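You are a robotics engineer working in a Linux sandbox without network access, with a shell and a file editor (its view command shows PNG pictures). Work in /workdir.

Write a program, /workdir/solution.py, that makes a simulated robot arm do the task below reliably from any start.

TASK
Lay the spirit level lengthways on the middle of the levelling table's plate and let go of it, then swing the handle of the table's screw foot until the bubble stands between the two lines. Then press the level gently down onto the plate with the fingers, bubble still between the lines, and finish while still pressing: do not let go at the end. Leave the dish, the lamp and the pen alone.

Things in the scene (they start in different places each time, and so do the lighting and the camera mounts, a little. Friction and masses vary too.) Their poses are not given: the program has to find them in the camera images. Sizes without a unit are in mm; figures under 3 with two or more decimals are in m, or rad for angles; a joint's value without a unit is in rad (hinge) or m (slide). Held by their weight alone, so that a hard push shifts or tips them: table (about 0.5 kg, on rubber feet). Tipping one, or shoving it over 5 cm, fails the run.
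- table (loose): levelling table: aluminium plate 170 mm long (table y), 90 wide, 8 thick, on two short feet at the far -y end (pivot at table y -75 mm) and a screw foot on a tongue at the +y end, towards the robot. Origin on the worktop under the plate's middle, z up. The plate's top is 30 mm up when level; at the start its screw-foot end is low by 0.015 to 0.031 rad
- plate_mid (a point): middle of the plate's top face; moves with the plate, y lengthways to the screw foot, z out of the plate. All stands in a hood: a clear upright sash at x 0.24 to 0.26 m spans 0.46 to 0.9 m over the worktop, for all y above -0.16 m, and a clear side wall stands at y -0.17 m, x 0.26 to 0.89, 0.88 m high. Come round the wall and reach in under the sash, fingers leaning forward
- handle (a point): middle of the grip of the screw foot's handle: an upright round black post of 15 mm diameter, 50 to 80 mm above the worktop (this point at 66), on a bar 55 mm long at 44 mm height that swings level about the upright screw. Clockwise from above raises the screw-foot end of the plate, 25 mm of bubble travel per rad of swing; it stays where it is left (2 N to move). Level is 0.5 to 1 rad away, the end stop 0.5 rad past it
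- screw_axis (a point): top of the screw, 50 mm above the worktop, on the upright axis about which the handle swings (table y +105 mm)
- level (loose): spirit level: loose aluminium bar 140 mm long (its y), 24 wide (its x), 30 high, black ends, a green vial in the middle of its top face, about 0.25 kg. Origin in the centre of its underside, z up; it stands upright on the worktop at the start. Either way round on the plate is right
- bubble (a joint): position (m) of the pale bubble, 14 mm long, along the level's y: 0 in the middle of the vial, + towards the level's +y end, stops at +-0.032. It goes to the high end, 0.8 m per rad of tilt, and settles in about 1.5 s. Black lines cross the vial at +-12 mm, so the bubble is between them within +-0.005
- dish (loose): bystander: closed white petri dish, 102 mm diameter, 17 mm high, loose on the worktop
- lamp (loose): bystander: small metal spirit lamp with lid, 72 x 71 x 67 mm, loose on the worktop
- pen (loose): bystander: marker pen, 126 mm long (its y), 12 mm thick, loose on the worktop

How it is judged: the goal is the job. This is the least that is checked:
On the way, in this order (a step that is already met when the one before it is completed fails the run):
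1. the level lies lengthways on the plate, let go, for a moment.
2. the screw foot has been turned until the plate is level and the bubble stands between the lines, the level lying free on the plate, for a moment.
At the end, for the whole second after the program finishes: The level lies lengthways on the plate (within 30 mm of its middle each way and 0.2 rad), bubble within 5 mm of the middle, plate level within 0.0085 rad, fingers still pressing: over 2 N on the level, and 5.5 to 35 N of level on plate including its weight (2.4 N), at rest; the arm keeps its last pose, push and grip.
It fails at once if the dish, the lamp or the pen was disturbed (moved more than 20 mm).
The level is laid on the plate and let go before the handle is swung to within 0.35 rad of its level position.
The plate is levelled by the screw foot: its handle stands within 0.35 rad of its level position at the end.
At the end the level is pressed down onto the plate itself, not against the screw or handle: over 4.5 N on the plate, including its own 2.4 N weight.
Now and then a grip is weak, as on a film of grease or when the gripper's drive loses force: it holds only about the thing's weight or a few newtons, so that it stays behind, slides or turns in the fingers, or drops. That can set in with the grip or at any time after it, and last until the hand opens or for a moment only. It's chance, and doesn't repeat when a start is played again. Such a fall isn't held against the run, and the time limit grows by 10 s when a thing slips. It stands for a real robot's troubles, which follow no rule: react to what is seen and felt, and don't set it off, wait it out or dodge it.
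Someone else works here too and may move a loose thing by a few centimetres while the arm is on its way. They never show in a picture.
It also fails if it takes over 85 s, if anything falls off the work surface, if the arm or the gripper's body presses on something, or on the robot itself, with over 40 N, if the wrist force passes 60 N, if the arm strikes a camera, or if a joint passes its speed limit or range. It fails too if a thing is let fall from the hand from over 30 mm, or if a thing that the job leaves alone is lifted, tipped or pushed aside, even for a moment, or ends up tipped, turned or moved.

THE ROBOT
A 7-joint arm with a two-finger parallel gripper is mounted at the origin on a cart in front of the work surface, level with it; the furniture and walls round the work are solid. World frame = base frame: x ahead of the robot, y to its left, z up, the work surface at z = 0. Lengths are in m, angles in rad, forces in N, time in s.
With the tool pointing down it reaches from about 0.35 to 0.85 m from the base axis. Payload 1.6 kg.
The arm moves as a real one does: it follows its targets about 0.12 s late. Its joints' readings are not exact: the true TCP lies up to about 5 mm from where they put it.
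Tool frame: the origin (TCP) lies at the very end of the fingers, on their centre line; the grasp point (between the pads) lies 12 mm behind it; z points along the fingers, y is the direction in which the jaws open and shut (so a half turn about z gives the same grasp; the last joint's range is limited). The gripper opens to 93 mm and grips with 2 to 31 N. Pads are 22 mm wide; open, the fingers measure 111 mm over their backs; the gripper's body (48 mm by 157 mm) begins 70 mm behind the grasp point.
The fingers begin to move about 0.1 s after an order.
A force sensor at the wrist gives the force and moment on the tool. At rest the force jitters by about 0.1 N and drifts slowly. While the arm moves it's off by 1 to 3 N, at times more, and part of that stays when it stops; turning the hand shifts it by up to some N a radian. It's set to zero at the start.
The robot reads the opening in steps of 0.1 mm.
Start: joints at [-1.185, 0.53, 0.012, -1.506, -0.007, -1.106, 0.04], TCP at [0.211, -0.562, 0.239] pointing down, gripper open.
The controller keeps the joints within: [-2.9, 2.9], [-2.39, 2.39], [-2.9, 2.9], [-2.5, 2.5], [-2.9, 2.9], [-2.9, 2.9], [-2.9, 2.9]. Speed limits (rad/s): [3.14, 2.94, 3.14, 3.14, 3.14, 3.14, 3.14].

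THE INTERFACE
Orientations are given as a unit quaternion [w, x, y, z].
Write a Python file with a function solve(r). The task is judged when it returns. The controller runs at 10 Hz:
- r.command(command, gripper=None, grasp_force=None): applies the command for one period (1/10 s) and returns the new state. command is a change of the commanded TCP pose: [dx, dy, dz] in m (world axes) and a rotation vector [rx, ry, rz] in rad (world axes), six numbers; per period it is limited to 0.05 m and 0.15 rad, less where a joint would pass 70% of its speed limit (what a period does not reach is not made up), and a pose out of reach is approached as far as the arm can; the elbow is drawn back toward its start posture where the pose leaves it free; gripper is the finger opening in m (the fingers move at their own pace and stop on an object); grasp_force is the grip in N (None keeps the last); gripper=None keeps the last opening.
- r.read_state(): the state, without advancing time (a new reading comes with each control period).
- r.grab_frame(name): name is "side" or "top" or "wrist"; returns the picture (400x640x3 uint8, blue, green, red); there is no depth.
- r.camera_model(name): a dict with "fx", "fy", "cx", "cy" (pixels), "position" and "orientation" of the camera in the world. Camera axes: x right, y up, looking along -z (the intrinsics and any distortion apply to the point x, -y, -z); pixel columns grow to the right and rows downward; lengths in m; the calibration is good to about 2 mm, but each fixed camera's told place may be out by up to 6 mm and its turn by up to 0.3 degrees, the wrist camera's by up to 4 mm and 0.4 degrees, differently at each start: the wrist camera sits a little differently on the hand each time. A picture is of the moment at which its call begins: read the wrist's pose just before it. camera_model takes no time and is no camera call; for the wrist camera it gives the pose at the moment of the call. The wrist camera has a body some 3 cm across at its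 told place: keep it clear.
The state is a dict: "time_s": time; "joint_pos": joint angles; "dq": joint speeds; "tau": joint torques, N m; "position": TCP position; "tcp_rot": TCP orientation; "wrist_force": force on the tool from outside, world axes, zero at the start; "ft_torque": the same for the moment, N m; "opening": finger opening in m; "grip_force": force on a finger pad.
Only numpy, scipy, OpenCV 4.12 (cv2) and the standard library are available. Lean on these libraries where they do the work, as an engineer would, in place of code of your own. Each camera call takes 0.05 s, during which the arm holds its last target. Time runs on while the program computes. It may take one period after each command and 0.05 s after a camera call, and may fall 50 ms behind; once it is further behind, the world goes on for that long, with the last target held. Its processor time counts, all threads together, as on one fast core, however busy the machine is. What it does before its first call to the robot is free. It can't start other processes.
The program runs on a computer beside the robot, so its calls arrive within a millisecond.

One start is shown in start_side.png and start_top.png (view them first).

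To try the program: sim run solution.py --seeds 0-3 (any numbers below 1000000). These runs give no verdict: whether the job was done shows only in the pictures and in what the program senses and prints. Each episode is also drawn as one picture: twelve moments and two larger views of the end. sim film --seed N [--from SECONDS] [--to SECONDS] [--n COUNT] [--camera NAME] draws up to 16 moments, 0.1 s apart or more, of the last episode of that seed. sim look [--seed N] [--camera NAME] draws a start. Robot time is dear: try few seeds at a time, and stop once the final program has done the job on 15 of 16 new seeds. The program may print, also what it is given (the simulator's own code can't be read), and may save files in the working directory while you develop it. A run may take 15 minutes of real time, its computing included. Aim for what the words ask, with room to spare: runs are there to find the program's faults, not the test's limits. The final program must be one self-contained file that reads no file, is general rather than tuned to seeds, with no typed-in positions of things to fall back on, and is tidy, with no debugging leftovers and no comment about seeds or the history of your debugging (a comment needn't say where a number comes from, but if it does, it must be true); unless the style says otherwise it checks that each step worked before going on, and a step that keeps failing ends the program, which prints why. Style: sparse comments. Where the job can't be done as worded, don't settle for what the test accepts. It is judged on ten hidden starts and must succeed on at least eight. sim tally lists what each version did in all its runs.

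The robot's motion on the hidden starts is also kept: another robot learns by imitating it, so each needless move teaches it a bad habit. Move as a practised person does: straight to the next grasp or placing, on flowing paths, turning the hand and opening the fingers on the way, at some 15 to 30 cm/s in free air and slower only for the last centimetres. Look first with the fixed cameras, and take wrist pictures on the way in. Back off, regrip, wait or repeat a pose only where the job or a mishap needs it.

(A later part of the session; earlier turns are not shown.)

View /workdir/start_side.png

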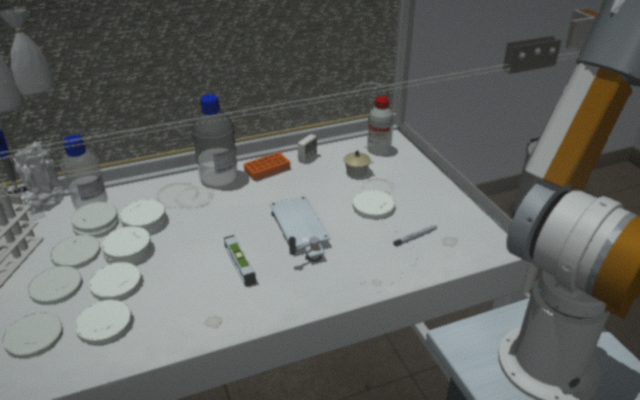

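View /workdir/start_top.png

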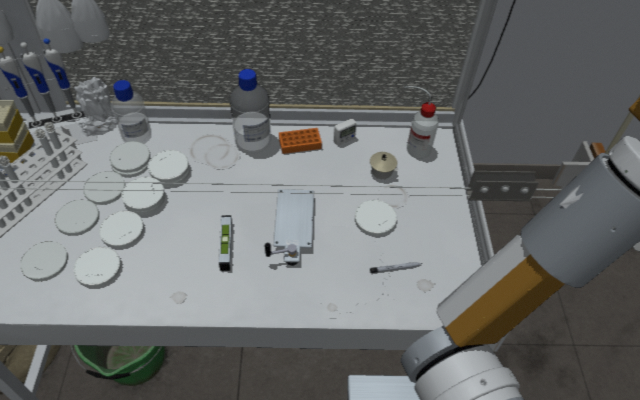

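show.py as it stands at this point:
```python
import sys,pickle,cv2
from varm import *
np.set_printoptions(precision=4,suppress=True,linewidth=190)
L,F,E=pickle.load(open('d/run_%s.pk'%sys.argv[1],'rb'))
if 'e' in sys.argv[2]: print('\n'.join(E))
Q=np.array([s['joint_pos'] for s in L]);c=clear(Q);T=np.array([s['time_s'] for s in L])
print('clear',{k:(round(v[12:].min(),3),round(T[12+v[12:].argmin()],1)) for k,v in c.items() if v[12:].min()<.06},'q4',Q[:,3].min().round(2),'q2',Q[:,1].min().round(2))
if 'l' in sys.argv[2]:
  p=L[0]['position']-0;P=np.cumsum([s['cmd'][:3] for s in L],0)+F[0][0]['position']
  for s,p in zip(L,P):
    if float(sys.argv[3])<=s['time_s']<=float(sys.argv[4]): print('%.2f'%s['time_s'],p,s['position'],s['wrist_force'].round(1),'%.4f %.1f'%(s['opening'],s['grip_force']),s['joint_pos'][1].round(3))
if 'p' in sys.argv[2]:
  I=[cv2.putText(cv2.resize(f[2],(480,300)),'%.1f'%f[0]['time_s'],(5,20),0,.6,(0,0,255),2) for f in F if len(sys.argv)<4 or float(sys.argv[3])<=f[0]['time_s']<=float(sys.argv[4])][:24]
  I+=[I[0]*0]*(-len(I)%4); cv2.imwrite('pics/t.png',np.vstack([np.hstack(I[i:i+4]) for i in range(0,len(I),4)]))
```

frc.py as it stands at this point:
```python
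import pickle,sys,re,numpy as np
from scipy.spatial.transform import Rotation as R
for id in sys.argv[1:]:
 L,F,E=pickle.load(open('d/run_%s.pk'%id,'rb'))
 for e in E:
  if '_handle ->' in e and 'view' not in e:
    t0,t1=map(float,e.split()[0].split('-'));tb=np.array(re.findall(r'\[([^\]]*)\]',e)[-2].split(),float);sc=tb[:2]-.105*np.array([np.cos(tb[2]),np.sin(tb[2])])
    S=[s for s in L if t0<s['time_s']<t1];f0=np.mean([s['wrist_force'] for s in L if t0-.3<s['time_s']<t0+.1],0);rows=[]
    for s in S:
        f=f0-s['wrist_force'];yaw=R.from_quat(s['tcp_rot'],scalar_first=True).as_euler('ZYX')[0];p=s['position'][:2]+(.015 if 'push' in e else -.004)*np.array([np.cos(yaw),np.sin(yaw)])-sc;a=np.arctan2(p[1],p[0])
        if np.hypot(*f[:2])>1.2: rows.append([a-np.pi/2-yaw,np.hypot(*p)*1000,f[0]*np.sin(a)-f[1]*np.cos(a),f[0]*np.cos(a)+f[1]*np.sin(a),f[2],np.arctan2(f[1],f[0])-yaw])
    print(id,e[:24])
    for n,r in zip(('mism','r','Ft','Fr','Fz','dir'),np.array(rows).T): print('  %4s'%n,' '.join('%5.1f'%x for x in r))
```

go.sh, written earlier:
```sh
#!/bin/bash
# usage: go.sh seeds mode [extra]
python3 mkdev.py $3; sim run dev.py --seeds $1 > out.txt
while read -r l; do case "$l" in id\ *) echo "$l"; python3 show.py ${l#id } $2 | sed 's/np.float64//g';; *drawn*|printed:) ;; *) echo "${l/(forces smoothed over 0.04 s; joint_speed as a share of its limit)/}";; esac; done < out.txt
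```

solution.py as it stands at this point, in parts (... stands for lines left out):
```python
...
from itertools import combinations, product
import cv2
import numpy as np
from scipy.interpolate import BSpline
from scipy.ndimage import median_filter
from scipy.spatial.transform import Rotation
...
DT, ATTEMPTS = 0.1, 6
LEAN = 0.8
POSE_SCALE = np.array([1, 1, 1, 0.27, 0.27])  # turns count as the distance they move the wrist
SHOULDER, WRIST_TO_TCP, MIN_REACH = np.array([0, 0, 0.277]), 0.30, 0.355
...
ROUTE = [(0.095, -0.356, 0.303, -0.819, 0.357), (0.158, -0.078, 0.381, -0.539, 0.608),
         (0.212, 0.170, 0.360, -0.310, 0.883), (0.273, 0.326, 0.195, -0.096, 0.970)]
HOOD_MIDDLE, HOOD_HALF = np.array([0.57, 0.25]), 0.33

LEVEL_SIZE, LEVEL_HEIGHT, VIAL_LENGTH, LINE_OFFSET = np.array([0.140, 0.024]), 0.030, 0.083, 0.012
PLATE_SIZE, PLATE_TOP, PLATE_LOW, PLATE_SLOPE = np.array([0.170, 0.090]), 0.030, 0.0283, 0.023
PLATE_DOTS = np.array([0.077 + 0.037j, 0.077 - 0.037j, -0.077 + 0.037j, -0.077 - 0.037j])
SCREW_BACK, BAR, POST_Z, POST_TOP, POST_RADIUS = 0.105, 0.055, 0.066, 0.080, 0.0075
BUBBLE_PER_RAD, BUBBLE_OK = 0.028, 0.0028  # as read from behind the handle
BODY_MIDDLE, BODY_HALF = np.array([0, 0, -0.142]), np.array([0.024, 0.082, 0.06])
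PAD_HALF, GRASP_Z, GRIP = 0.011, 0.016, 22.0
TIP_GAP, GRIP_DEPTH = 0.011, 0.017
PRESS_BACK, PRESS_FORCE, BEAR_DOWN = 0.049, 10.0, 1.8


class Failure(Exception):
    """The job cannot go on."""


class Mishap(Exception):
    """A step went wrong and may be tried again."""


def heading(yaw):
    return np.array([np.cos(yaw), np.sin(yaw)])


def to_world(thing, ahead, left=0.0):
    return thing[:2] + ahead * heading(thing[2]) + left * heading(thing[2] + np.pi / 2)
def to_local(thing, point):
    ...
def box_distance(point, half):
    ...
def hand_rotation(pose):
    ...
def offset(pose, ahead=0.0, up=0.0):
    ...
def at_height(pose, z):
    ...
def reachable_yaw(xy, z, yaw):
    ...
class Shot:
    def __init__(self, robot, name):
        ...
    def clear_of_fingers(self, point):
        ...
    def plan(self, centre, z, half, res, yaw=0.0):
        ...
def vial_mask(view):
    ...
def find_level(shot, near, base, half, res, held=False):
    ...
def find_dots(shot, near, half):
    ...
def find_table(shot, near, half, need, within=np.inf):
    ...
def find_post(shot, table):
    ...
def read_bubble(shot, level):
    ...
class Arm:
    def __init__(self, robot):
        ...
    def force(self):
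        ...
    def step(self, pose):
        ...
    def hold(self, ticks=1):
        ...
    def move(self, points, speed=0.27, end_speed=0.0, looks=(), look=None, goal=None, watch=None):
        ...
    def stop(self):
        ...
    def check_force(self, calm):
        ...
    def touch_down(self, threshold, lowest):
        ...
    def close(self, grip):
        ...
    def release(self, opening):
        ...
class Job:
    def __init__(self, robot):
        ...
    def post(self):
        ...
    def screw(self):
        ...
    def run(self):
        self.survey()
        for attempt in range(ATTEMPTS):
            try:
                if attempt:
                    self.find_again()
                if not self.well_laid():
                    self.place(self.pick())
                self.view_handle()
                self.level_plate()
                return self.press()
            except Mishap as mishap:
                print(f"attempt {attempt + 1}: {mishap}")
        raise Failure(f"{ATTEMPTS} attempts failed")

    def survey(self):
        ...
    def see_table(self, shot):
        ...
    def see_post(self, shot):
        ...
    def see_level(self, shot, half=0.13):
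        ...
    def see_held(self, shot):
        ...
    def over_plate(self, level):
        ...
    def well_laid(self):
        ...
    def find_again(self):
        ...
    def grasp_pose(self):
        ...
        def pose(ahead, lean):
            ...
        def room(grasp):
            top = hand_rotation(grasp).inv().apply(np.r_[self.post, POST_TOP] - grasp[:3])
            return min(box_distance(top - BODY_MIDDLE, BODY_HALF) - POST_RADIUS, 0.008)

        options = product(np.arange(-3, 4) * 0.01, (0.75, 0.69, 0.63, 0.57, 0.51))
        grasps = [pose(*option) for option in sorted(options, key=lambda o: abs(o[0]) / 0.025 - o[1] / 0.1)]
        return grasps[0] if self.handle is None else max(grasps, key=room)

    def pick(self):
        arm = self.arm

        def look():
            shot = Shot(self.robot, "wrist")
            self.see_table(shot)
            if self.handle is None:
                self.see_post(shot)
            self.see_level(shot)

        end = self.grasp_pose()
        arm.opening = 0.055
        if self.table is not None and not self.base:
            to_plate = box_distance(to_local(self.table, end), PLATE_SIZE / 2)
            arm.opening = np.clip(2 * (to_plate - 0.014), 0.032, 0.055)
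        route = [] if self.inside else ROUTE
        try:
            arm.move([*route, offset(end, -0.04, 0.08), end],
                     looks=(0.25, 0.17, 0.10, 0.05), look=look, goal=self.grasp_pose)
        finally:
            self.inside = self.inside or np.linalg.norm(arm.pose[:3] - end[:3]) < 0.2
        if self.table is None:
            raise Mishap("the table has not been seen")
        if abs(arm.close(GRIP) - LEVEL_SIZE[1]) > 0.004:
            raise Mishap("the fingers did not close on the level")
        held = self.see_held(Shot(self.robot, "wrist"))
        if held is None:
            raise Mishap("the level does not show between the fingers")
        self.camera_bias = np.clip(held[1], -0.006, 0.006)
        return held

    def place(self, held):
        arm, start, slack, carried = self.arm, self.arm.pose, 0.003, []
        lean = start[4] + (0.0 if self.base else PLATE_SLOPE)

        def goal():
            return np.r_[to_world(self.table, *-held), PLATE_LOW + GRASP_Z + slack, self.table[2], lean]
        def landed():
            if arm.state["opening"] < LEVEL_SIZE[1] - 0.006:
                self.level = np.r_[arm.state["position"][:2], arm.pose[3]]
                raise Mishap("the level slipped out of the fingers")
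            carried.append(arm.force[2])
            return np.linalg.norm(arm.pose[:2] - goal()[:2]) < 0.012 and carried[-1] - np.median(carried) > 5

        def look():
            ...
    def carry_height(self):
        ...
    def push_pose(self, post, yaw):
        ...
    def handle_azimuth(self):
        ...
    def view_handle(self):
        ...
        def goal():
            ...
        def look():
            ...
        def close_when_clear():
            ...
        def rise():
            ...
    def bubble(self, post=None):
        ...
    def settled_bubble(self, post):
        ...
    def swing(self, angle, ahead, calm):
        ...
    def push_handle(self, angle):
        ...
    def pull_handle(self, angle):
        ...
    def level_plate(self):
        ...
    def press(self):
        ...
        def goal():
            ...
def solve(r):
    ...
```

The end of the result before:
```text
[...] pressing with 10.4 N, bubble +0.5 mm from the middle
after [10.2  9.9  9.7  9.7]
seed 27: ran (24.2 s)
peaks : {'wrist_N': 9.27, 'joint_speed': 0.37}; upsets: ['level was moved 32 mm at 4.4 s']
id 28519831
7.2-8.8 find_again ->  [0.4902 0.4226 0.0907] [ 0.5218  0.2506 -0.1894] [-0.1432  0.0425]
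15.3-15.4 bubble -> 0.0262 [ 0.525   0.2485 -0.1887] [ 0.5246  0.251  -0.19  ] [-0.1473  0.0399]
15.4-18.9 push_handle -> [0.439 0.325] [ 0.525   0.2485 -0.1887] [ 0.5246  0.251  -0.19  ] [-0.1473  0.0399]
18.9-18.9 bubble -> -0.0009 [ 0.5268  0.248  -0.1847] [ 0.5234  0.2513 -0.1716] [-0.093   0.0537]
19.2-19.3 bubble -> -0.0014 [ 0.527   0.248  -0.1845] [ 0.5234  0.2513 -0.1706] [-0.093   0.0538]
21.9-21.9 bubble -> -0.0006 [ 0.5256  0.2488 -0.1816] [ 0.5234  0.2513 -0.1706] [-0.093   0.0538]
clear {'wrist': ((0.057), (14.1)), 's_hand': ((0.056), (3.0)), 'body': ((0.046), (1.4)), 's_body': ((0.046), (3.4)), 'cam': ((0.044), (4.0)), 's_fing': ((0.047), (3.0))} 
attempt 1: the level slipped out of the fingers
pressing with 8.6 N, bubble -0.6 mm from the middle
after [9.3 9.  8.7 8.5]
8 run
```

```bash
cd /workdir; python3 show.py 28519831 l 6.4 7.8 | cut -c1-100; grep drawn out.txt | tail -1; cp $(grep drawn out.txt | tail -1 | sed 's/.*picture: //') pics/t.png
```

View /workdir/pics/t.png

```text
clear {'wrist': (np.float64(0.057), np.float64(14.1)), 's_hand': (np.float64(0.056), np.float64(3.0)
6.45 [0.4946 0.437  0.016 ] [0.4947 0.4369 0.0167] [-0.4  0.9 -0.1] 0.0550 0.0 -1.936
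6.55 [0.4946 0.437  0.016 ] [0.4947 0.4369 0.0165] [-0.8  1.   0.1] 0.0365 0.0 -1.922
6.65 [0.4946 0.437  0.016 ] [0.4947 0.4371 0.0164] [-1.   0.6  1.4] 0.0239 22.0 -1.909
6.75 [0.4946 0.437  0.016 ] [0.4947 0.4372 0.0164] [-1.1 -0.1  1.3] 0.0239 22.0 -1.896
6.90 [0.4947 0.4366 0.022 ] [0.4944 0.4373 0.0167] [-0.   1.3 -1.2] 0.0240 8.7 -1.879
7.00 [0.4953 0.4331 0.0333] [0.4945 0.4363 0.0213] [-0.8  1.5 -0.8] 0.0240 8.7 -1.863
7.10 [0.4971 0.4228 0.0472] [0.4945 0.433  0.0315] [-1.2  1.1 -0.7] 0.0239 8.7 -1.835
7.20 [0.5    0.4059 0.0589] [0.4963 0.424  0.0455] [-1.1  1.   1.8] 0.0081 0.0 -1.801
7.30 [0.5    0.4059 0.0589] [0.499  0.4107 0.0574] [-0.2 -0.3  1.1] 0.0010 0.0 -1.772
7.40 [0.5    0.4059 0.0589] [0.5003 0.4061 0.0607] [-0.1  0.   1.2] 0.0195 0.0 -1.756
7.50 [0.4997 0.4059 0.0649] [0.5004 0.4044 0.0597] [-0.3  0.7 -0.2] 0.0339 0.0 -1.747
7.60 [0.4974 0.4063 0.0766] [0.4998 0.4038 0.0639] [ 0.7  0.7 -0. ] 0.0357 0.0 -1.731
7.70 [0.4889 0.4077 0.0922] [0.4971 0.4053 0.0748] [-0.1  0.2 -0.5] 0.0360 0.0 -1.704
7.80 [0.4761 0.4099 0.1028] [0.4899 0.4074 0.09  ] [-0.5 -1.   1.3] 0.0360 0.0 -1.673
seed 27 drawn, picture: /workdir/pics/film_50_27.png
```

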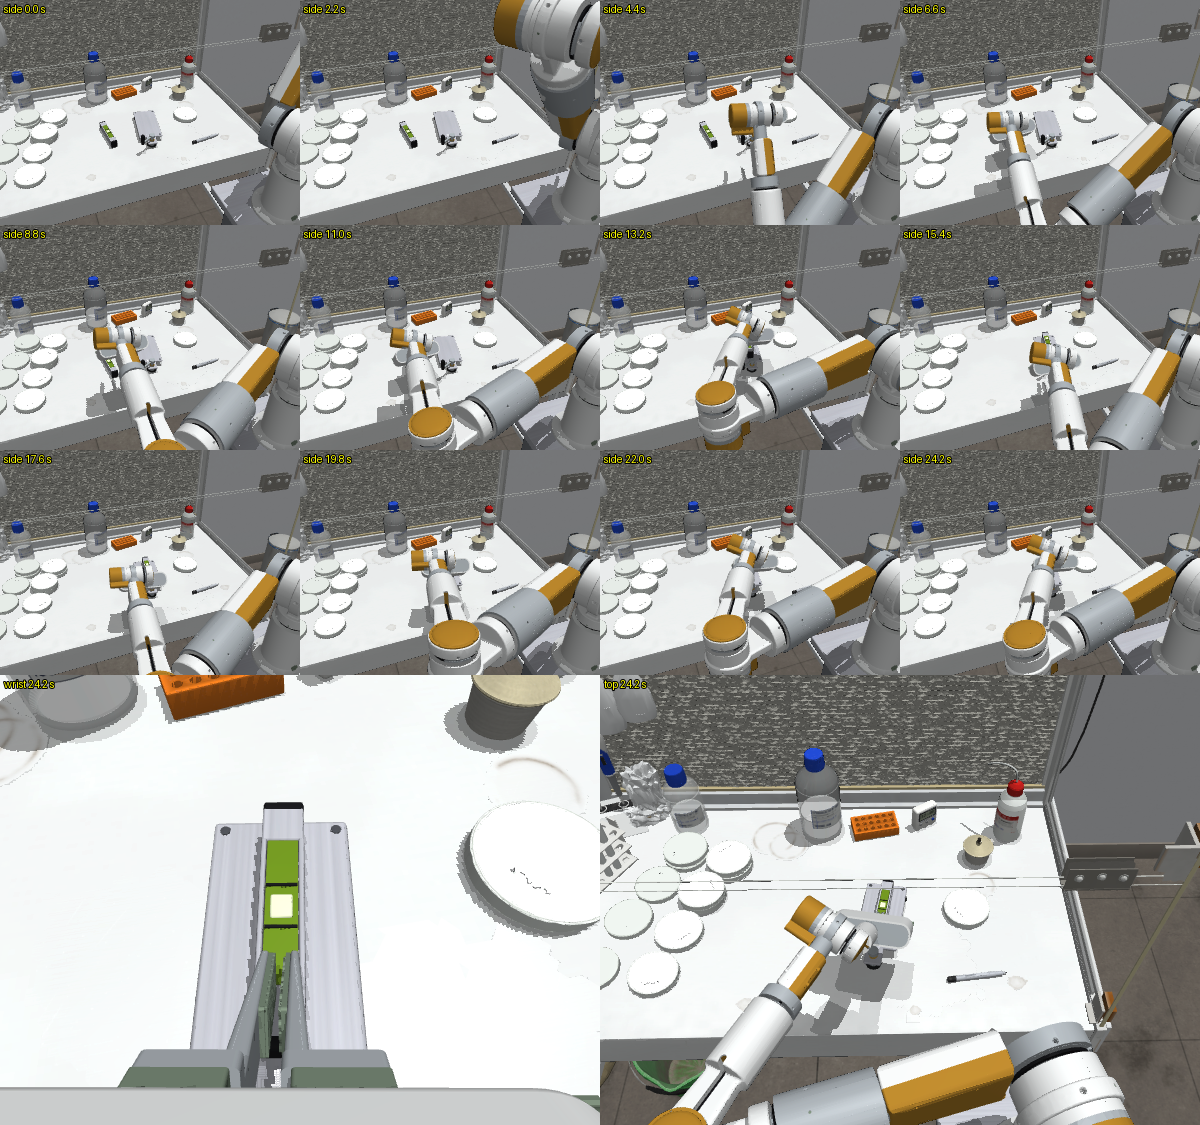

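```bash
cd /workdir; python3 - <<'E'
s=open('solution.py').read()
s=s.replace("""                    self.place(self.pick())
""","""                    self.reach_for_level()
                    self.lay_level()
""")
s=s.replace("    def pick(self):","    def reach_for_level(self):")
s=s.replace('''            raise Mishap("the table has not been seen")
        if abs(arm.close(GRIP)''','''            raise Mishap("the table has not been seen")

    def lay_level(self):
        for _ in range(3):
            grasp = self.arm.pose
            try:
                return self.place(self.grip())
            except WeakGrip:
                print("the grip gave way at lift-off: gripping again")
                self.arm.move([grasp], 0.1)
                self.arm.release(0.034)
        raise Mishap("the grip stays weak")

    def grip(self):
        if abs(self.arm.close(GRIP)''')
s=s.replace('''            carried.append(''','''            if arm.state["grip_force"] < 0.6 * GRIP and np.linalg.norm(arm.pose[:2] - start[:2]) < 0.008:
                raise WeakGrip
            carried.append(''')
s=s.replace('''def heading(yaw)''','''class WeakGrip(Exception):
    """The grip lost its force while the level can still be put back."""


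def heading(yaw)''')
s=s.replace("0.028, 0.0028","0.0285, 0.0028")
open('solution.py','w').write(s)
E
sed -i "s/'pick'/'grip'/" mkdev.py
cat > inj.py <<'E'

_cmd=Proxy.command
def command(s,c,g=None,f=None):
    if not hasattr(s,'n') and g==0 and c[2]>0.002: s.n=1
    if getattr(s,'n',0):
        if g==0: f=2.
        else: s.n=0
    return _cmd(s,c,g,f)
Proxy.command=command
E
./go.sh 2 e inj.py | cut -c1-150; sed -n '/^class Job/,$p' solution.py; awk 'length>120' solution.py
```

```text
seed 2: ran (20.3 s)
peaks : {'wrist_N': 10.76, 'joint_speed': 0.26}; upsets: ['level was moved 19 mm at 4.8 s']
id 28751036
0.0-0.1 survey ->  [0.5159 0.4283 0.0965] [ 0.4885  0.2552 -0.2409] [-0.1376  0.0458]
6.3-6.8 close -> 0.0239 
6.8-6.8 see_held -> [-0.0051 -0.0002] [0.5256 0.4182 0.0872] [ 0.4817  0.2542 -0.2579] [-0.1376  0.0458]
6.3-6.8 grip -> [-0.0051 -0.0002] [0.5256 0.4182 0.0872] [ 0.4817  0.2542 -0.2579] [-0.1376  0.0458]
7.4-7.7 close -> 0.0239 
7.8-7.8 see_held -> [-0.0042 -0.0002] [0.5256 0.4182 0.0872] [ 0.4817  0.2542 -0.2579] [-0.1376  0.0458]
7.4-7.8 grip -> [-0.0042 -0.0002] [0.5256 0.4182 0.0872] [ 0.4817  0.2542 -0.2579] [-0.1376  0.0458]
8.1-8.1 see_held -> [-0.0043 -0.0002] [0.5256 0.4182 0.0872] [ 0.4817  0.2542 -0.2579] [-0.1376  0.0458]
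8.6-8.6 see_held -> [-0.0041 -0.0002] [0.5256 0.4182 0.0872] [ 0.4817  0.2542 -0.2579] [-0.1376  0.0458]
8.9-8.9 see_held -> [-0.0041 -0.0002] [0.5256 0.4182 0.0872] [ 0.4817  0.2542 -0.2579] [-0.1376  0.0458]
9.6-10.1 touch_down -> -2.209 
7.8-10.3 place ->  [ 0.4817  0.2542 -0.2579] [ 0.4817  0.2542 -0.2579] [-0.1376  0.0458]
10.3-12.4 view_handle ->  [ 0.4831  0.2523 -0.2663] [ 0.4827  0.2532 -0.253 ] [-0.1362  0.0464]
12.4-12.5 bubble -> 0.0214 [ 0.4832  0.2522 -0.2663] [ 0.4827  0.2537 -0.2536] [-0.1358  0.0459]
12.5-16.0 push_handle -> [0.403 0.331] [ 0.4832  0.2522 -0.2663] [ 0.4827  0.2537 -0.2536] [-0.1358  0.0459]
16.0-16.1 bubble -> 0.0019 [ 0.4854  0.2526 -0.2634] [ 0.4837  0.254  -0.2533] [-0.0975  0.0543]
16.4-16.4 bubble -> 0.0014 [ 0.4855  0.2527 -0.2625] [ 0.4837  0.2542 -0.2533] [-0.0977  0.0537]
17.6-18.2 touch_down -> 0.2646 
18.9-19.0 bubble -> 0.002 [ 0.4854  0.2525 -0.2617] [ 0.4837  0.2542 -0.2533] [-0.0977  0.0537]
16.4-19.0 press ->  [ 0.4854  0.2525 -0.2617] [ 0.4837  0.2542 -0.2533] [-0.0977  0.0537]
clear {'wrist': ((0.057), (1.6)), 's_hand': ((0.056), (3.0)), 'body': ((0.046), (1.4)), 's_body': ((0.046), (3.4)), 'cam': ((0.044), (4.0)), 's_fing':
the grip gave way at lift-off: gripping again
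pressing with 10.1 N, bubble +2.0 mm from the middle
1 run
class Job:
    def __init__(self, robot):
        self.robot, self.arm = robot, Arm(robot)
        self.level = self.table = None
        self.handle = None  # the post's place in the table's frame
        self.base = 0.0  # height of what the level stands on
        self.camera_bias = 0.0  # how far to the left the wrist camera sees things
        self.slid = 0.0  # how far swinging the handle has shifted the table
        self.inside = False

    @property
    def post(self):
        return to_world(self.table, *self.handle)

    @property
    def screw(self):
        return to_world(self.table, -SCREW_BACK)

    def run(self):
        self.survey()
        for attempt in range(ATTEMPTS):
            try:
                if attempt:
                    self.find_again()
                if not self.well_laid():
                    self.reach_for_level()
                    self.lay_level()
                self.view_handle()
                self.level_plate()
                return self.press()
            except Mishap as mishap:
                print(f"attempt {attempt + 1}: {mishap}")
        raise Failure(f"{ATTEMPTS} attempts failed")

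    def survey(self):
        for name in ("top", "side"):
            shot = Shot(self.robot, name)
            if self.level is None:
                self.level = find_level(shot, HOOD_MIDDLE, 0.0, HOOD_HALF, 0.0015)
            if self.table is None:
                self.table = find_table(shot, HOOD_MIDDLE, HOOD_HALF, 4)
                self.see_post(shot)
            if self.level is not None and self.table is not None:
                return
        if self.level is None:
            raise Failure("the fixed cameras do not show the level")

    def see_table(self, shot):
        table = None if self.table is None else find_table(shot, self.table, 0.17, 3, within=0.07)
        if table is None:
            table = find_table(shot, HOOD_MIDDLE, HOOD_HALF, 4)
        if table is None and self.table is not None:
            # Two screws give only a rough pose, enough to notice that the table was moved.
            rough = find_table(shot, self.table, 0.17, 2, within=0.06)
            if rough is not None and abs(rough[2] - self.table[2]) < 0.18:
                table = rough if np.linalg.norm(rough[:2] - self.table[:2]) > 0.008 else None
        if table is not None:
            self.table = table

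    def see_post(self, shot):
        post = None if self.table is None else find_post(shot, self.table)
        if post is not None:
            self.handle = to_local(self.table, post)
        return post is not None

    def see_level(self, shot, half=0.13):
        for base in (PLATE_LOW, 0.0) if self.base else (0.0, PLATE_LOW):
            level = find_level(shot, self.level, base, half, max(0.0006, half / 220))
            if level is not None and self.over_plate(level) == (base > 0):
                self.level, self.base = level, base
                return True
        return False

    def see_held(self, shot):
        """Where the level's middle is seen from the fingertips: (ahead, left)."""
        tcp = shot.state["position"]
        yaw = Rotation.from_quat(shot.state["tcp_rot"], scalar_first=True).as_euler("ZYX")[0]
        level = find_level(shot, tcp, tcp[2] - GRASP_Z, 0.09, 0.0005, held=True)
        return None if level is None else to_local(np.r_[tcp[:2], yaw], level)

    def over_plate(self, level):
        return self.table is not None and box_distance(to_local(self.table, level), PLATE_SIZE / 2) == 0

    def well_laid(self):
        return (self.base > 0 and abs(to_local(self.table, self.level)).max() < 0.015
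                and abs(self.level[2] - self.table[2]) < 0.1)

    def find_again(self):
        arm = self.arm
        if not self.inside:
            raise Failure("the way into the hood is blocked")
        if arm.opening == 0 and arm.state["opening"] > POST_RADIUS:
            arm.release(0.036)
        xy = to_world(self.level, -0.08)
        view = np.r_[xy, 0.115, reachable_yaw(xy, 0.115, arm.pose[3]), LEAN]
        arm.move([at_height(arm.pose, 0.115), view], 0.2)
        shot = Shot(self.robot, "wrist")
        self.see_table(shot)
        self.see_post(shot)
        if not (self.see_level(shot, 0.25) or any(self.see_level(Shot(self.robot, c), 0.25) for c in ("top", "side"))):
            raise Failure("the level is not to be seen standing upright")

    def grasp_pose(self):
        """The grasp nearest the middle and to the usual lean that keeps the hand off the post."""
        def pose(ahead, lean):
            xy = to_world(self.level, 0.004 + ahead, -self.camera_bias)
            return np.r_[xy, self.base + GRASP_Z, self.level[2], lean]

        def room(grasp):
            top = hand_rotation(grasp).inv().apply(np.r_[self.post, POST_TOP] - grasp[:3])
            return min(box_distance(top - BODY_MIDDLE, BODY_HALF) - POST_RADIUS, 0.008)

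        options = product(np.arange(-3, 4) * 0.01, (0.75, 0.69, 0.63, 0.57, 0.51))
        grasps = [pose(*option) for option in sorted(options, key=lambda o: abs(o[0]) / 0.025 - o[1] / 0.1)]
        return grasps[0] if self.handle is None else max(grasps, key=room)

    def reach_for_level(self):
        arm = self.arm

        def look():
            shot = Shot(self.robot, "wrist")
            self.see_table(shot)
            if self.handle is None:
                self.see_post(shot)
            self.see_level(shot)

        end = self.grasp_pose()
        arm.opening = 0.055
        if self.table is not None and not self.base:
            to_plate = box_distance(to_local(self.table, end), PLATE_SIZE / 2)
            arm.opening = np.clip(2 * (to_plate - 0.014), 0.032, 0.055)
        route = [] if self.inside else ROUTE
        try:
            arm.move([*route, offset(end, -0.04, 0.08), end],
                     looks=(0.25, 0.17, 0.10, 0.05), look=look, goal=self.grasp_pose)
        finally:
            self.inside = self.inside or np.linalg.norm(arm.pose[:3] - end[:3]) < 0.2
        if self.table is None:
            raise Mishap("the table has not been seen")

    def lay_level(self):
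        for _ in range(3):
            grasp = self.arm.pose
            try:
                return self.place(self.grip())
            except WeakGrip:
                print("the grip gave way at lift-off: gripping again")
                self.arm.move([grasp], 0.1)
                self.arm.release(0.034)
        raise Mishap("the grip stays weak")

    def grip(self):
        if abs(self.arm.close(GRIP) - LEVEL_SIZE[1]) > 0.004:
            raise Mishap("the fingers did not close on the level")
        held = self.see_held(Shot(self.robot, "wrist"))
        if held is None:
            raise Mishap("the level does not show between the fingers")
        self.camera_bias = np.clip(held[1], -0.006, 0.006)
        return held

    def place(self, held):
        arm, start, slack, carried = self.arm, self.arm.pose, 0.003, []
        lean = start[4] + (0.0 if self.base else PLATE_SLOPE)

        def goal():
            return np.r_[to_world(self.table, *-held), PLATE_LOW + GRASP_Z + slack, self.table[2], lean]

        def landed():
            if arm.state["opening"] < LEVEL_SIZE[1] - 0.006:
                self.level = np.r_[arm.state["position"][:2], arm.pose[3]]
                raise Mishap("the level slipped out of the fingers")
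            if arm.state["grip_force"] < 0.6 * GRIP and np.linalg.norm(arm.pose[:2] - start[:2]) < 0.008:
                raise WeakGrip
            carried.append(arm.force[2])
            return np.linalg.norm(arm.pose[:2] - goal()[:2]) < 0.012 and carried[-1] - np.median(carried) > 5

        def look():
            nonlocal held, slack
            shot = Shot(self.robot, "wrist")
            self.see_table(shot)
            now = self.see_held(shot)
            if now is None or abs(now[1] - held[1]) > 0.004:
                slack = 0.012
            elif abs(now[0] - held[0]) > 0.0015:  # it has slid, and may hang lower
                held, slack = now, 0.012

        end = goal()
        z = self.carry_height()
        arm.move([at_height(start, z), at_height(end, z), end], 0.22, 0.03,
                 looks=(0.20, 0.13, 0.06), look=look, goal=goal, watch=landed)
        self.level, self.base = self.table.copy(), PLATE_LOW
        if landed():
            arm.stop()
        else:
            arm.touch_down(2.0, PLATE_LOW + GRASP_Z - 0.006)
        arm.release(0.042)

    def carry_height(self):
        """Height of the spline's corners: low, unless the level must pass over the post."""
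        if self.handle is not None:
            way = np.linspace(self.level, self.table, 30)
            if min(box_distance(to_local(p, self.post), LEVEL_SIZE / 2) for p in way) < POST_RADIUS + 0.01:
                return POST_TOP + GRASP_Z + 0.06
        return PLATE_LOW + GRASP_Z + 0.045

    def push_pose(self, post, yaw):
        reach = np.sqrt(POST_RADIUS ** 2 - TIP_GAP ** 2 / 4) + PAD_HALF * np.cos(LEAN)
        return np.r_[to_world(np.r_[post, yaw], -reach, -self.camera_bias), POST_Z - 0.003, yaw, LEAN]

    def handle_azimuth(self):
        x, y = self.post - self.screw
        return np.arctan2(y, x)

    def view_handle(self):
        """Go to just behind the handle, looking at it, the plate and the level on the way."""
        arm, seen = self.arm, set()

        def goal():
            return offset(self.push_pose(self.post, yaw), -0.014)

        def look():
            shot = Shot(self.robot, "wrist")
            self.see_table(shot)
            if self.see_level(shot):
                seen.add("level")
            if self.see_post(shot):
                seen.add("handle")

        def close_when_clear():
            if arm.state["position"][2] > 0.08:
                arm.opening = TIP_GAP

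        def rise():
            return np.r_[offset(arm.pose, -0.015)[:2], 0.12, arm.pose[3], LEAN]

        if self.handle is None:
            xy = to_world(self.table, -SCREW_BACK - 0.07)
            arm.move([rise(), np.r_[xy, 0.12, reachable_yaw(xy, 0.12, self.table[2]), LEAN]], watch=close_when_clear)
            look()
        if self.handle is not None:
            yaw = np.clip(self.handle_azimuth() - np.pi / 2 - 0.4, -0.25, 0.15)
            yaw = reachable_yaw(self.post - (0.03, 0), POST_Z, yaw)
            end = goal()
            arm.move([rise(), offset(end, -0.025, 0.07), offset(end, -0.02, 0.005), end], 0.22,
                     looks=(0.10, 0.04, 0.015), look=look, goal=goal, watch=close_when_clear)
        for thing in ("level", "handle"):
            if thing not in seen:
                raise Mishap(f"the {thing} cannot be seen")
        if not self.well_laid():
            raise Mishap("the level is not on the middle of the plate")

    def bubble(self, post=None):
        """Read the bubble; post is where the fingers left the handle, in case they hide it."""
        for _ in range(3):
            shot = Shot(self.robot, "wrist")
            self.see_table(shot)
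            if not self.see_post(shot) and post is not None:
                self.handle = to_local(self.table, post)
            self.see_level(shot, 0.09)
            position = read_bubble(shot, self.level)
            if position is not None:
                return position
            self.arm.hold()
        raise Mishap("the bubble cannot be seen")

    def settled_bubble(self, post):
        position = self.bubble(post)
        for _ in range(10):
            self.arm.hold(3)
            before, position = position, self.bubble(post)
            if abs(position - before) < 0.0006:
                break
        return position

    def swing(self, angle, ahead, calm):
        """Take the post clockwise about the screw; returns where it was left."""
        arm, start, first_yaw = self.arm, self.handle_azimuth(), self.arm.pose[3]
        turn = np.clip(first_yaw - max(start - angle - np.pi / 2, -0.25), 0, 0.3 * abs(angle))
        radius, give, lift = np.linalg.norm(self.post - self.screw), np.zeros(2), 0.0
        for u in (1 - np.cos(np.linspace(0.3, np.pi, int(abs(angle) / 0.05) + 4)[1:])) / 2:
            azimuth, yaw = start - angle * u, first_yaw - turn * u
            # Giving way across the push and bearing down a little keep the table from sliding.
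            force = arm.force - calm
            across = heading(yaw + np.pi / 2 + np.clip(azimuth - np.pi / 2 - yaw, -0.35, 0.35))
            give += across * np.clip(0.00015 * force[:2] @ across, -0.0006, 0.0006)
            give *= 0.006 / max(np.linalg.norm(give), 0.006)
            lift = np.clip(lift + 0.00012 * (force[2] - BEAR_DOWN), -0.002, 0.006)
            post = self.screw + radius * heading(azimuth) + give
            arm.step(offset(self.push_pose(post, yaw), ahead, lift))
            arm.check_force(calm)
        arm.hold()
        return post

    def push_handle(self, angle):
        """Seat the post in the gap between the fingertips and push it round."""
        arm, calm = self.arm, self.arm.force
        forward, expected = heading(arm.pose[3]), self.push_pose(self.post, arm.pose[3])
        arm.move([offset(expected, -0.004)], 0.05, 0.035)
        while (calm - arm.force)[:2] @ forward < 1.2:
            if (arm.pose - expected)[:2] @ forward > 0.012:
                raise Mishap("the fingers missed the handle")
            arm.step(offset(arm.pose, 0.0012))
        post = self.swing(angle, (arm.state["position"] - expected[:3])[:2] @ forward, calm)
        arm.move([offset(arm.pose, -0.014)], 0.1)
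        return post

    def pull_handle(self, angle):
        arm, calm = self.arm, self.arm.force
        arm.release(0.032)
        arm.move([offset(self.push_pose(self.post, arm.pose[3]), GRIP_DEPTH)], 0.08)
        if arm.close(4.0) < POST_RADIUS:
            raise Mishap("the fingers did not close on the handle")
        post = self.swing(angle, GRIP_DEPTH, calm)
        arm.release(0.028)
        arm.move([offset(arm.pose, -GRIP_DEPTH - 0.014)], 0.08)
        arm.opening, arm.grip = TIP_GAP, GRIP
        return post

    def level_plate(self):
        position = self.bubble()
        for _ in range(4):
            if abs(position) < BUBBLE_OK:
                return
            stood = self.table
            post = (self.push_handle if position > 0 else self.pull_handle)(position / BUBBLE_PER_RAD)
            before, position = position, self.settled_bubble(post)
            self.slid += np.linalg.norm(self.table[:2] - stood[:2])
            if self.slid > 0.03 and abs(position) > BUBBLE_OK:
                raise Failure("the table slides instead of the handle turning")
            if abs(before) > 0.006 and abs(position - before) < 0.25 * abs(before):
                raise Mishap("the handle did not follow the fingers")
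        raise Mishap("the bubble does not come to the middle")

    def press(self):
        arm = self.arm
        top = PLATE_TOP + LEVEL_HEIGHT + PAD_HALF * np.sin(LEAN)

        def goal():
            xy = to_world(self.level, -PRESS_BACK + PAD_HALF * np.cos(LEAN), -self.camera_bias)
            return np.r_[xy, top + 0.006, self.level[2], LEAN]

        arm.opening, end = 0.004, goal()
        arm.move([offset(arm.pose, -0.004, 0.05), offset(end, -0.015, 0.04), end], 0.18, 0.03,
                 looks=(0.05,), look=lambda: self.see_level(Shot(self.robot, "wrist")), goal=goal)
        zero = arm.touch_down(2.5, top - 0.009)
        steady = 0
        for _ in range(40):
            error = PRESS_FORCE - (arm.force[2] - zero)
            steady = steady + 1 if abs(error) < 2.5 else 0
            if steady >= 6:
                break
            arm.step(offset(arm.pose, up=0.0 if steady else -np.clip(error * 4e-5, -0.0005, 0.0005)))
        else:
            raise Mishap("the pressing force does not settle")
        position = self.bubble()
        if abs(position) > 0.004 or not self.well_laid():
            raise Mishap("the bubble or the level has left the middle")
        print(f"pressing with {arm.force[2] - zero:.1f} N, bubble {1000 * position:+.1f} mm from the middle")


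def solve(r):
    try:
        Job(r).run()
    except Failure as failure:
        print(f"stopped: {failure}")
```

```bash
cd /workdir; python3 - <<'E'
s=open('solution.py').read()
s=s.replace('''        end = self.grasp_pose()
        arm.opening = 0.055
        if self.table is not None and not self.base:
            to_plate = box_distance(to_local(self.table, end), PLATE_SIZE / 2)
            arm.opening = np.clip(2 * (to_plate - 0.014), 0.032, 0.055)
''','''        def goal():
            grasp, arm.opening = self.grasp_pose(), 0.055
            if self.table is not None and not self.base:
                to_plate = box_distance(to_local(self.table, grasp), PLATE_SIZE / 2)
                arm.opening = np.clip(2 * (to_plate - 0.014), 0.032, 0.055)
            return grasp

        end = goal()
''').replace('''end],
                     looks=(0.25, 0.17, 0.10, 0.05), look=look, goal=self.grasp_pose)''','''end], looks=(0.25, 0.17, 0.10, 0.05), look=look, goal=goal)''')
open('solution.py','w').write(s)
E
echo "BUBBLE_PER_RAD=0.022" > inj.py; ./go.sh 8 e inj.py | grep -v -e see_held -e touch| cut -c1-150; python3 frc.py 29830143;  awk 'length>120' solution.py
```

```text
seed 8: ran (23.15 s)
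peaks : {'wrist_N': 11.93, 'joint_speed': 0.47}; upsets: ['level was moved 16 mm at 4.8 s']
id 29830143
0.0-0.1 survey ->  [0.4815 0.4343 0.0263] [ 0.486   0.2862 -0.0155] [-0.1422  0.0428]
6.3-6.8 close -> 0.0239 
6.3-6.8 grip -> [-0.0044  0.0018] [0.4922 0.453  0.0308] [ 0.4879  0.2901 -0.0385] [-0.1422  0.0428]
6.8-9.2 place ->  [ 0.4879  0.2901 -0.0385] [ 0.4879  0.2901 -0.0385] [-0.1422  0.0428]
9.2-11.4 view_handle ->  [ 0.4908  0.2882 -0.0483] [ 0.4907  0.2894 -0.0302] [-0.1432  0.0429]
11.4-11.4 bubble -> 0.025 [ 0.491   0.2882 -0.0476] [ 0.4907  0.2896 -0.0326] [-0.1432  0.0424]
11.4-15.6 push_handle -> [0.4093 0.3452] [ 0.491   0.2882 -0.0476] [ 0.4907  0.2896 -0.0326] [-0.1432  0.0424]
15.6-15.6 bubble -> -0.0047 [ 0.4944  0.2886 -0.0476] [ 0.4931  0.2898 -0.0315] [-0.0843  0.0503]
15.9-15.9 bubble -> -0.0048 [ 0.4946  0.2887 -0.0461] [ 0.4932  0.2899 -0.0329] [-0.0844  0.05  ]
16.9-17.1 close -> 0.0145 
15.9-18.9 pull_handle -> [0.3996 0.347 ] [ 0.4946  0.2887 -0.0461] [ 0.4932  0.2899 -0.0329] [-0.0844  0.05  ]
18.9-18.9 bubble -> -0.0006 [ 0.4945  0.2891 -0.0465] [ 0.4927  0.2904 -0.0305] [-0.0932  0.0538]
19.2-19.2 bubble -> -0.0005 [ 0.4946  0.2892 -0.0468] [ 0.4927  0.2907 -0.0304] [-0.0932  0.0536]
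21.8-21.9 bubble -> -0.0004 [ 0.4945  0.2907 -0.0471] [ 0.4927  0.2907 -0.0304] [-0.0932  0.0536]
19.2-21.9 press ->  [ 0.4945  0.2907 -0.0471] [ 0.4927  0.2907 -0.0304] [-0.0932  0.0536]
clear {'fore': ((0.034), (20.7)), 'wrist': ((0.057), (1.6)), 's_hand': ((0.056), (3.0)), 'body': ((0.046), (1.4)), 's_body': ((0.046), (3.4)), 'cam': 
pressing with 10.6 N, bubble -0.4 mm from the middle
1 run
29830143 11.4-15.6 push_handle ->
  mism   0.6   0.6   0.6   0.6   0.5   0.5   0.5   0.4   0.4   0.3   0.3   0.2   0.2   0.1   0.1   0.0  -0.0  -0.1  -0.1  -0.2  -0.2  -0.2  -0.2  -0.3  -0.3  -0.3  -0.3
     r  51.7  51.6  51.9  52.2  52.5  52.7  52.9  53.0  53.3  53.6  54.0  54.3  54.6  54.9  55.3  55.6  55.9  55.9  56.0  56.3  56.5  56.7  56.8  56.8  56.8  56.7  56.6
    Ft   2.7   3.0   2.6   3.0   2.9   3.3   2.8   3.3   3.4   3.4   2.7   3.2   3.5   3.2   3.5   4.1   3.8   2.8   3.3   2.7   3.6   3.0   2.8   3.3   3.2   3.0   2.6
    Fr  -2.8  -3.0  -0.8  -0.2  -0.6  -0.0  -0.5  -0.6  -0.1  -0.1   0.4  -0.5  -0.3   0.2  -0.3  -0.3   0.6   0.6   0.5   0.7   0.7   0.9   0.9   1.0   1.0   1.0   0.9
    Fz  -0.8  -0.8   0.9   0.0  -0.3  -0.7  -1.6  -1.0  -1.1  -1.7  -1.2  -1.3  -1.1  -1.7  -0.6  -0.2  -0.4  -0.6  -1.0  -1.2  -1.2  -0.9  -0.4  -0.2  -1.0  -1.0  -1.2
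   dir  -0.2  -0.2   0.3   0.5   0.4   0.5   0.3   0.3   0.3   0.3   0.4   0.1   0.1   0.2  -0.0  -0.0   0.1   0.1   0.1   0.1   0.0   0.1   0.1   0.0   0.0   0.0   0.0
29830143 15.9-18.9 pull_handle ->
  mism  -0.2  -0.2  -0.1  -0.1  -0.1  -0.0   0.0   0.0   0.0
     r  52.3  52.3  52.5  52.7  52.9  53.1  53.2  53.3  53.3
    Ft  -0.3  -2.2  -2.1  -1.9  -2.0  -1.9  -2.3  -2.3  -2.5
    Fr  -2.3  -2.3  -0.5  -0.2  -0.6  -1.3  -1.5  -1.2  -1.9
    Fz  -1.1   0.7  -1.3  -2.6  -4.0  -3.1  -3.5  -3.7  -3.9
   dir  -1.9  -2.5   3.2   3.1   3.4  -2.5  -2.5  -2.6  -2.5
```

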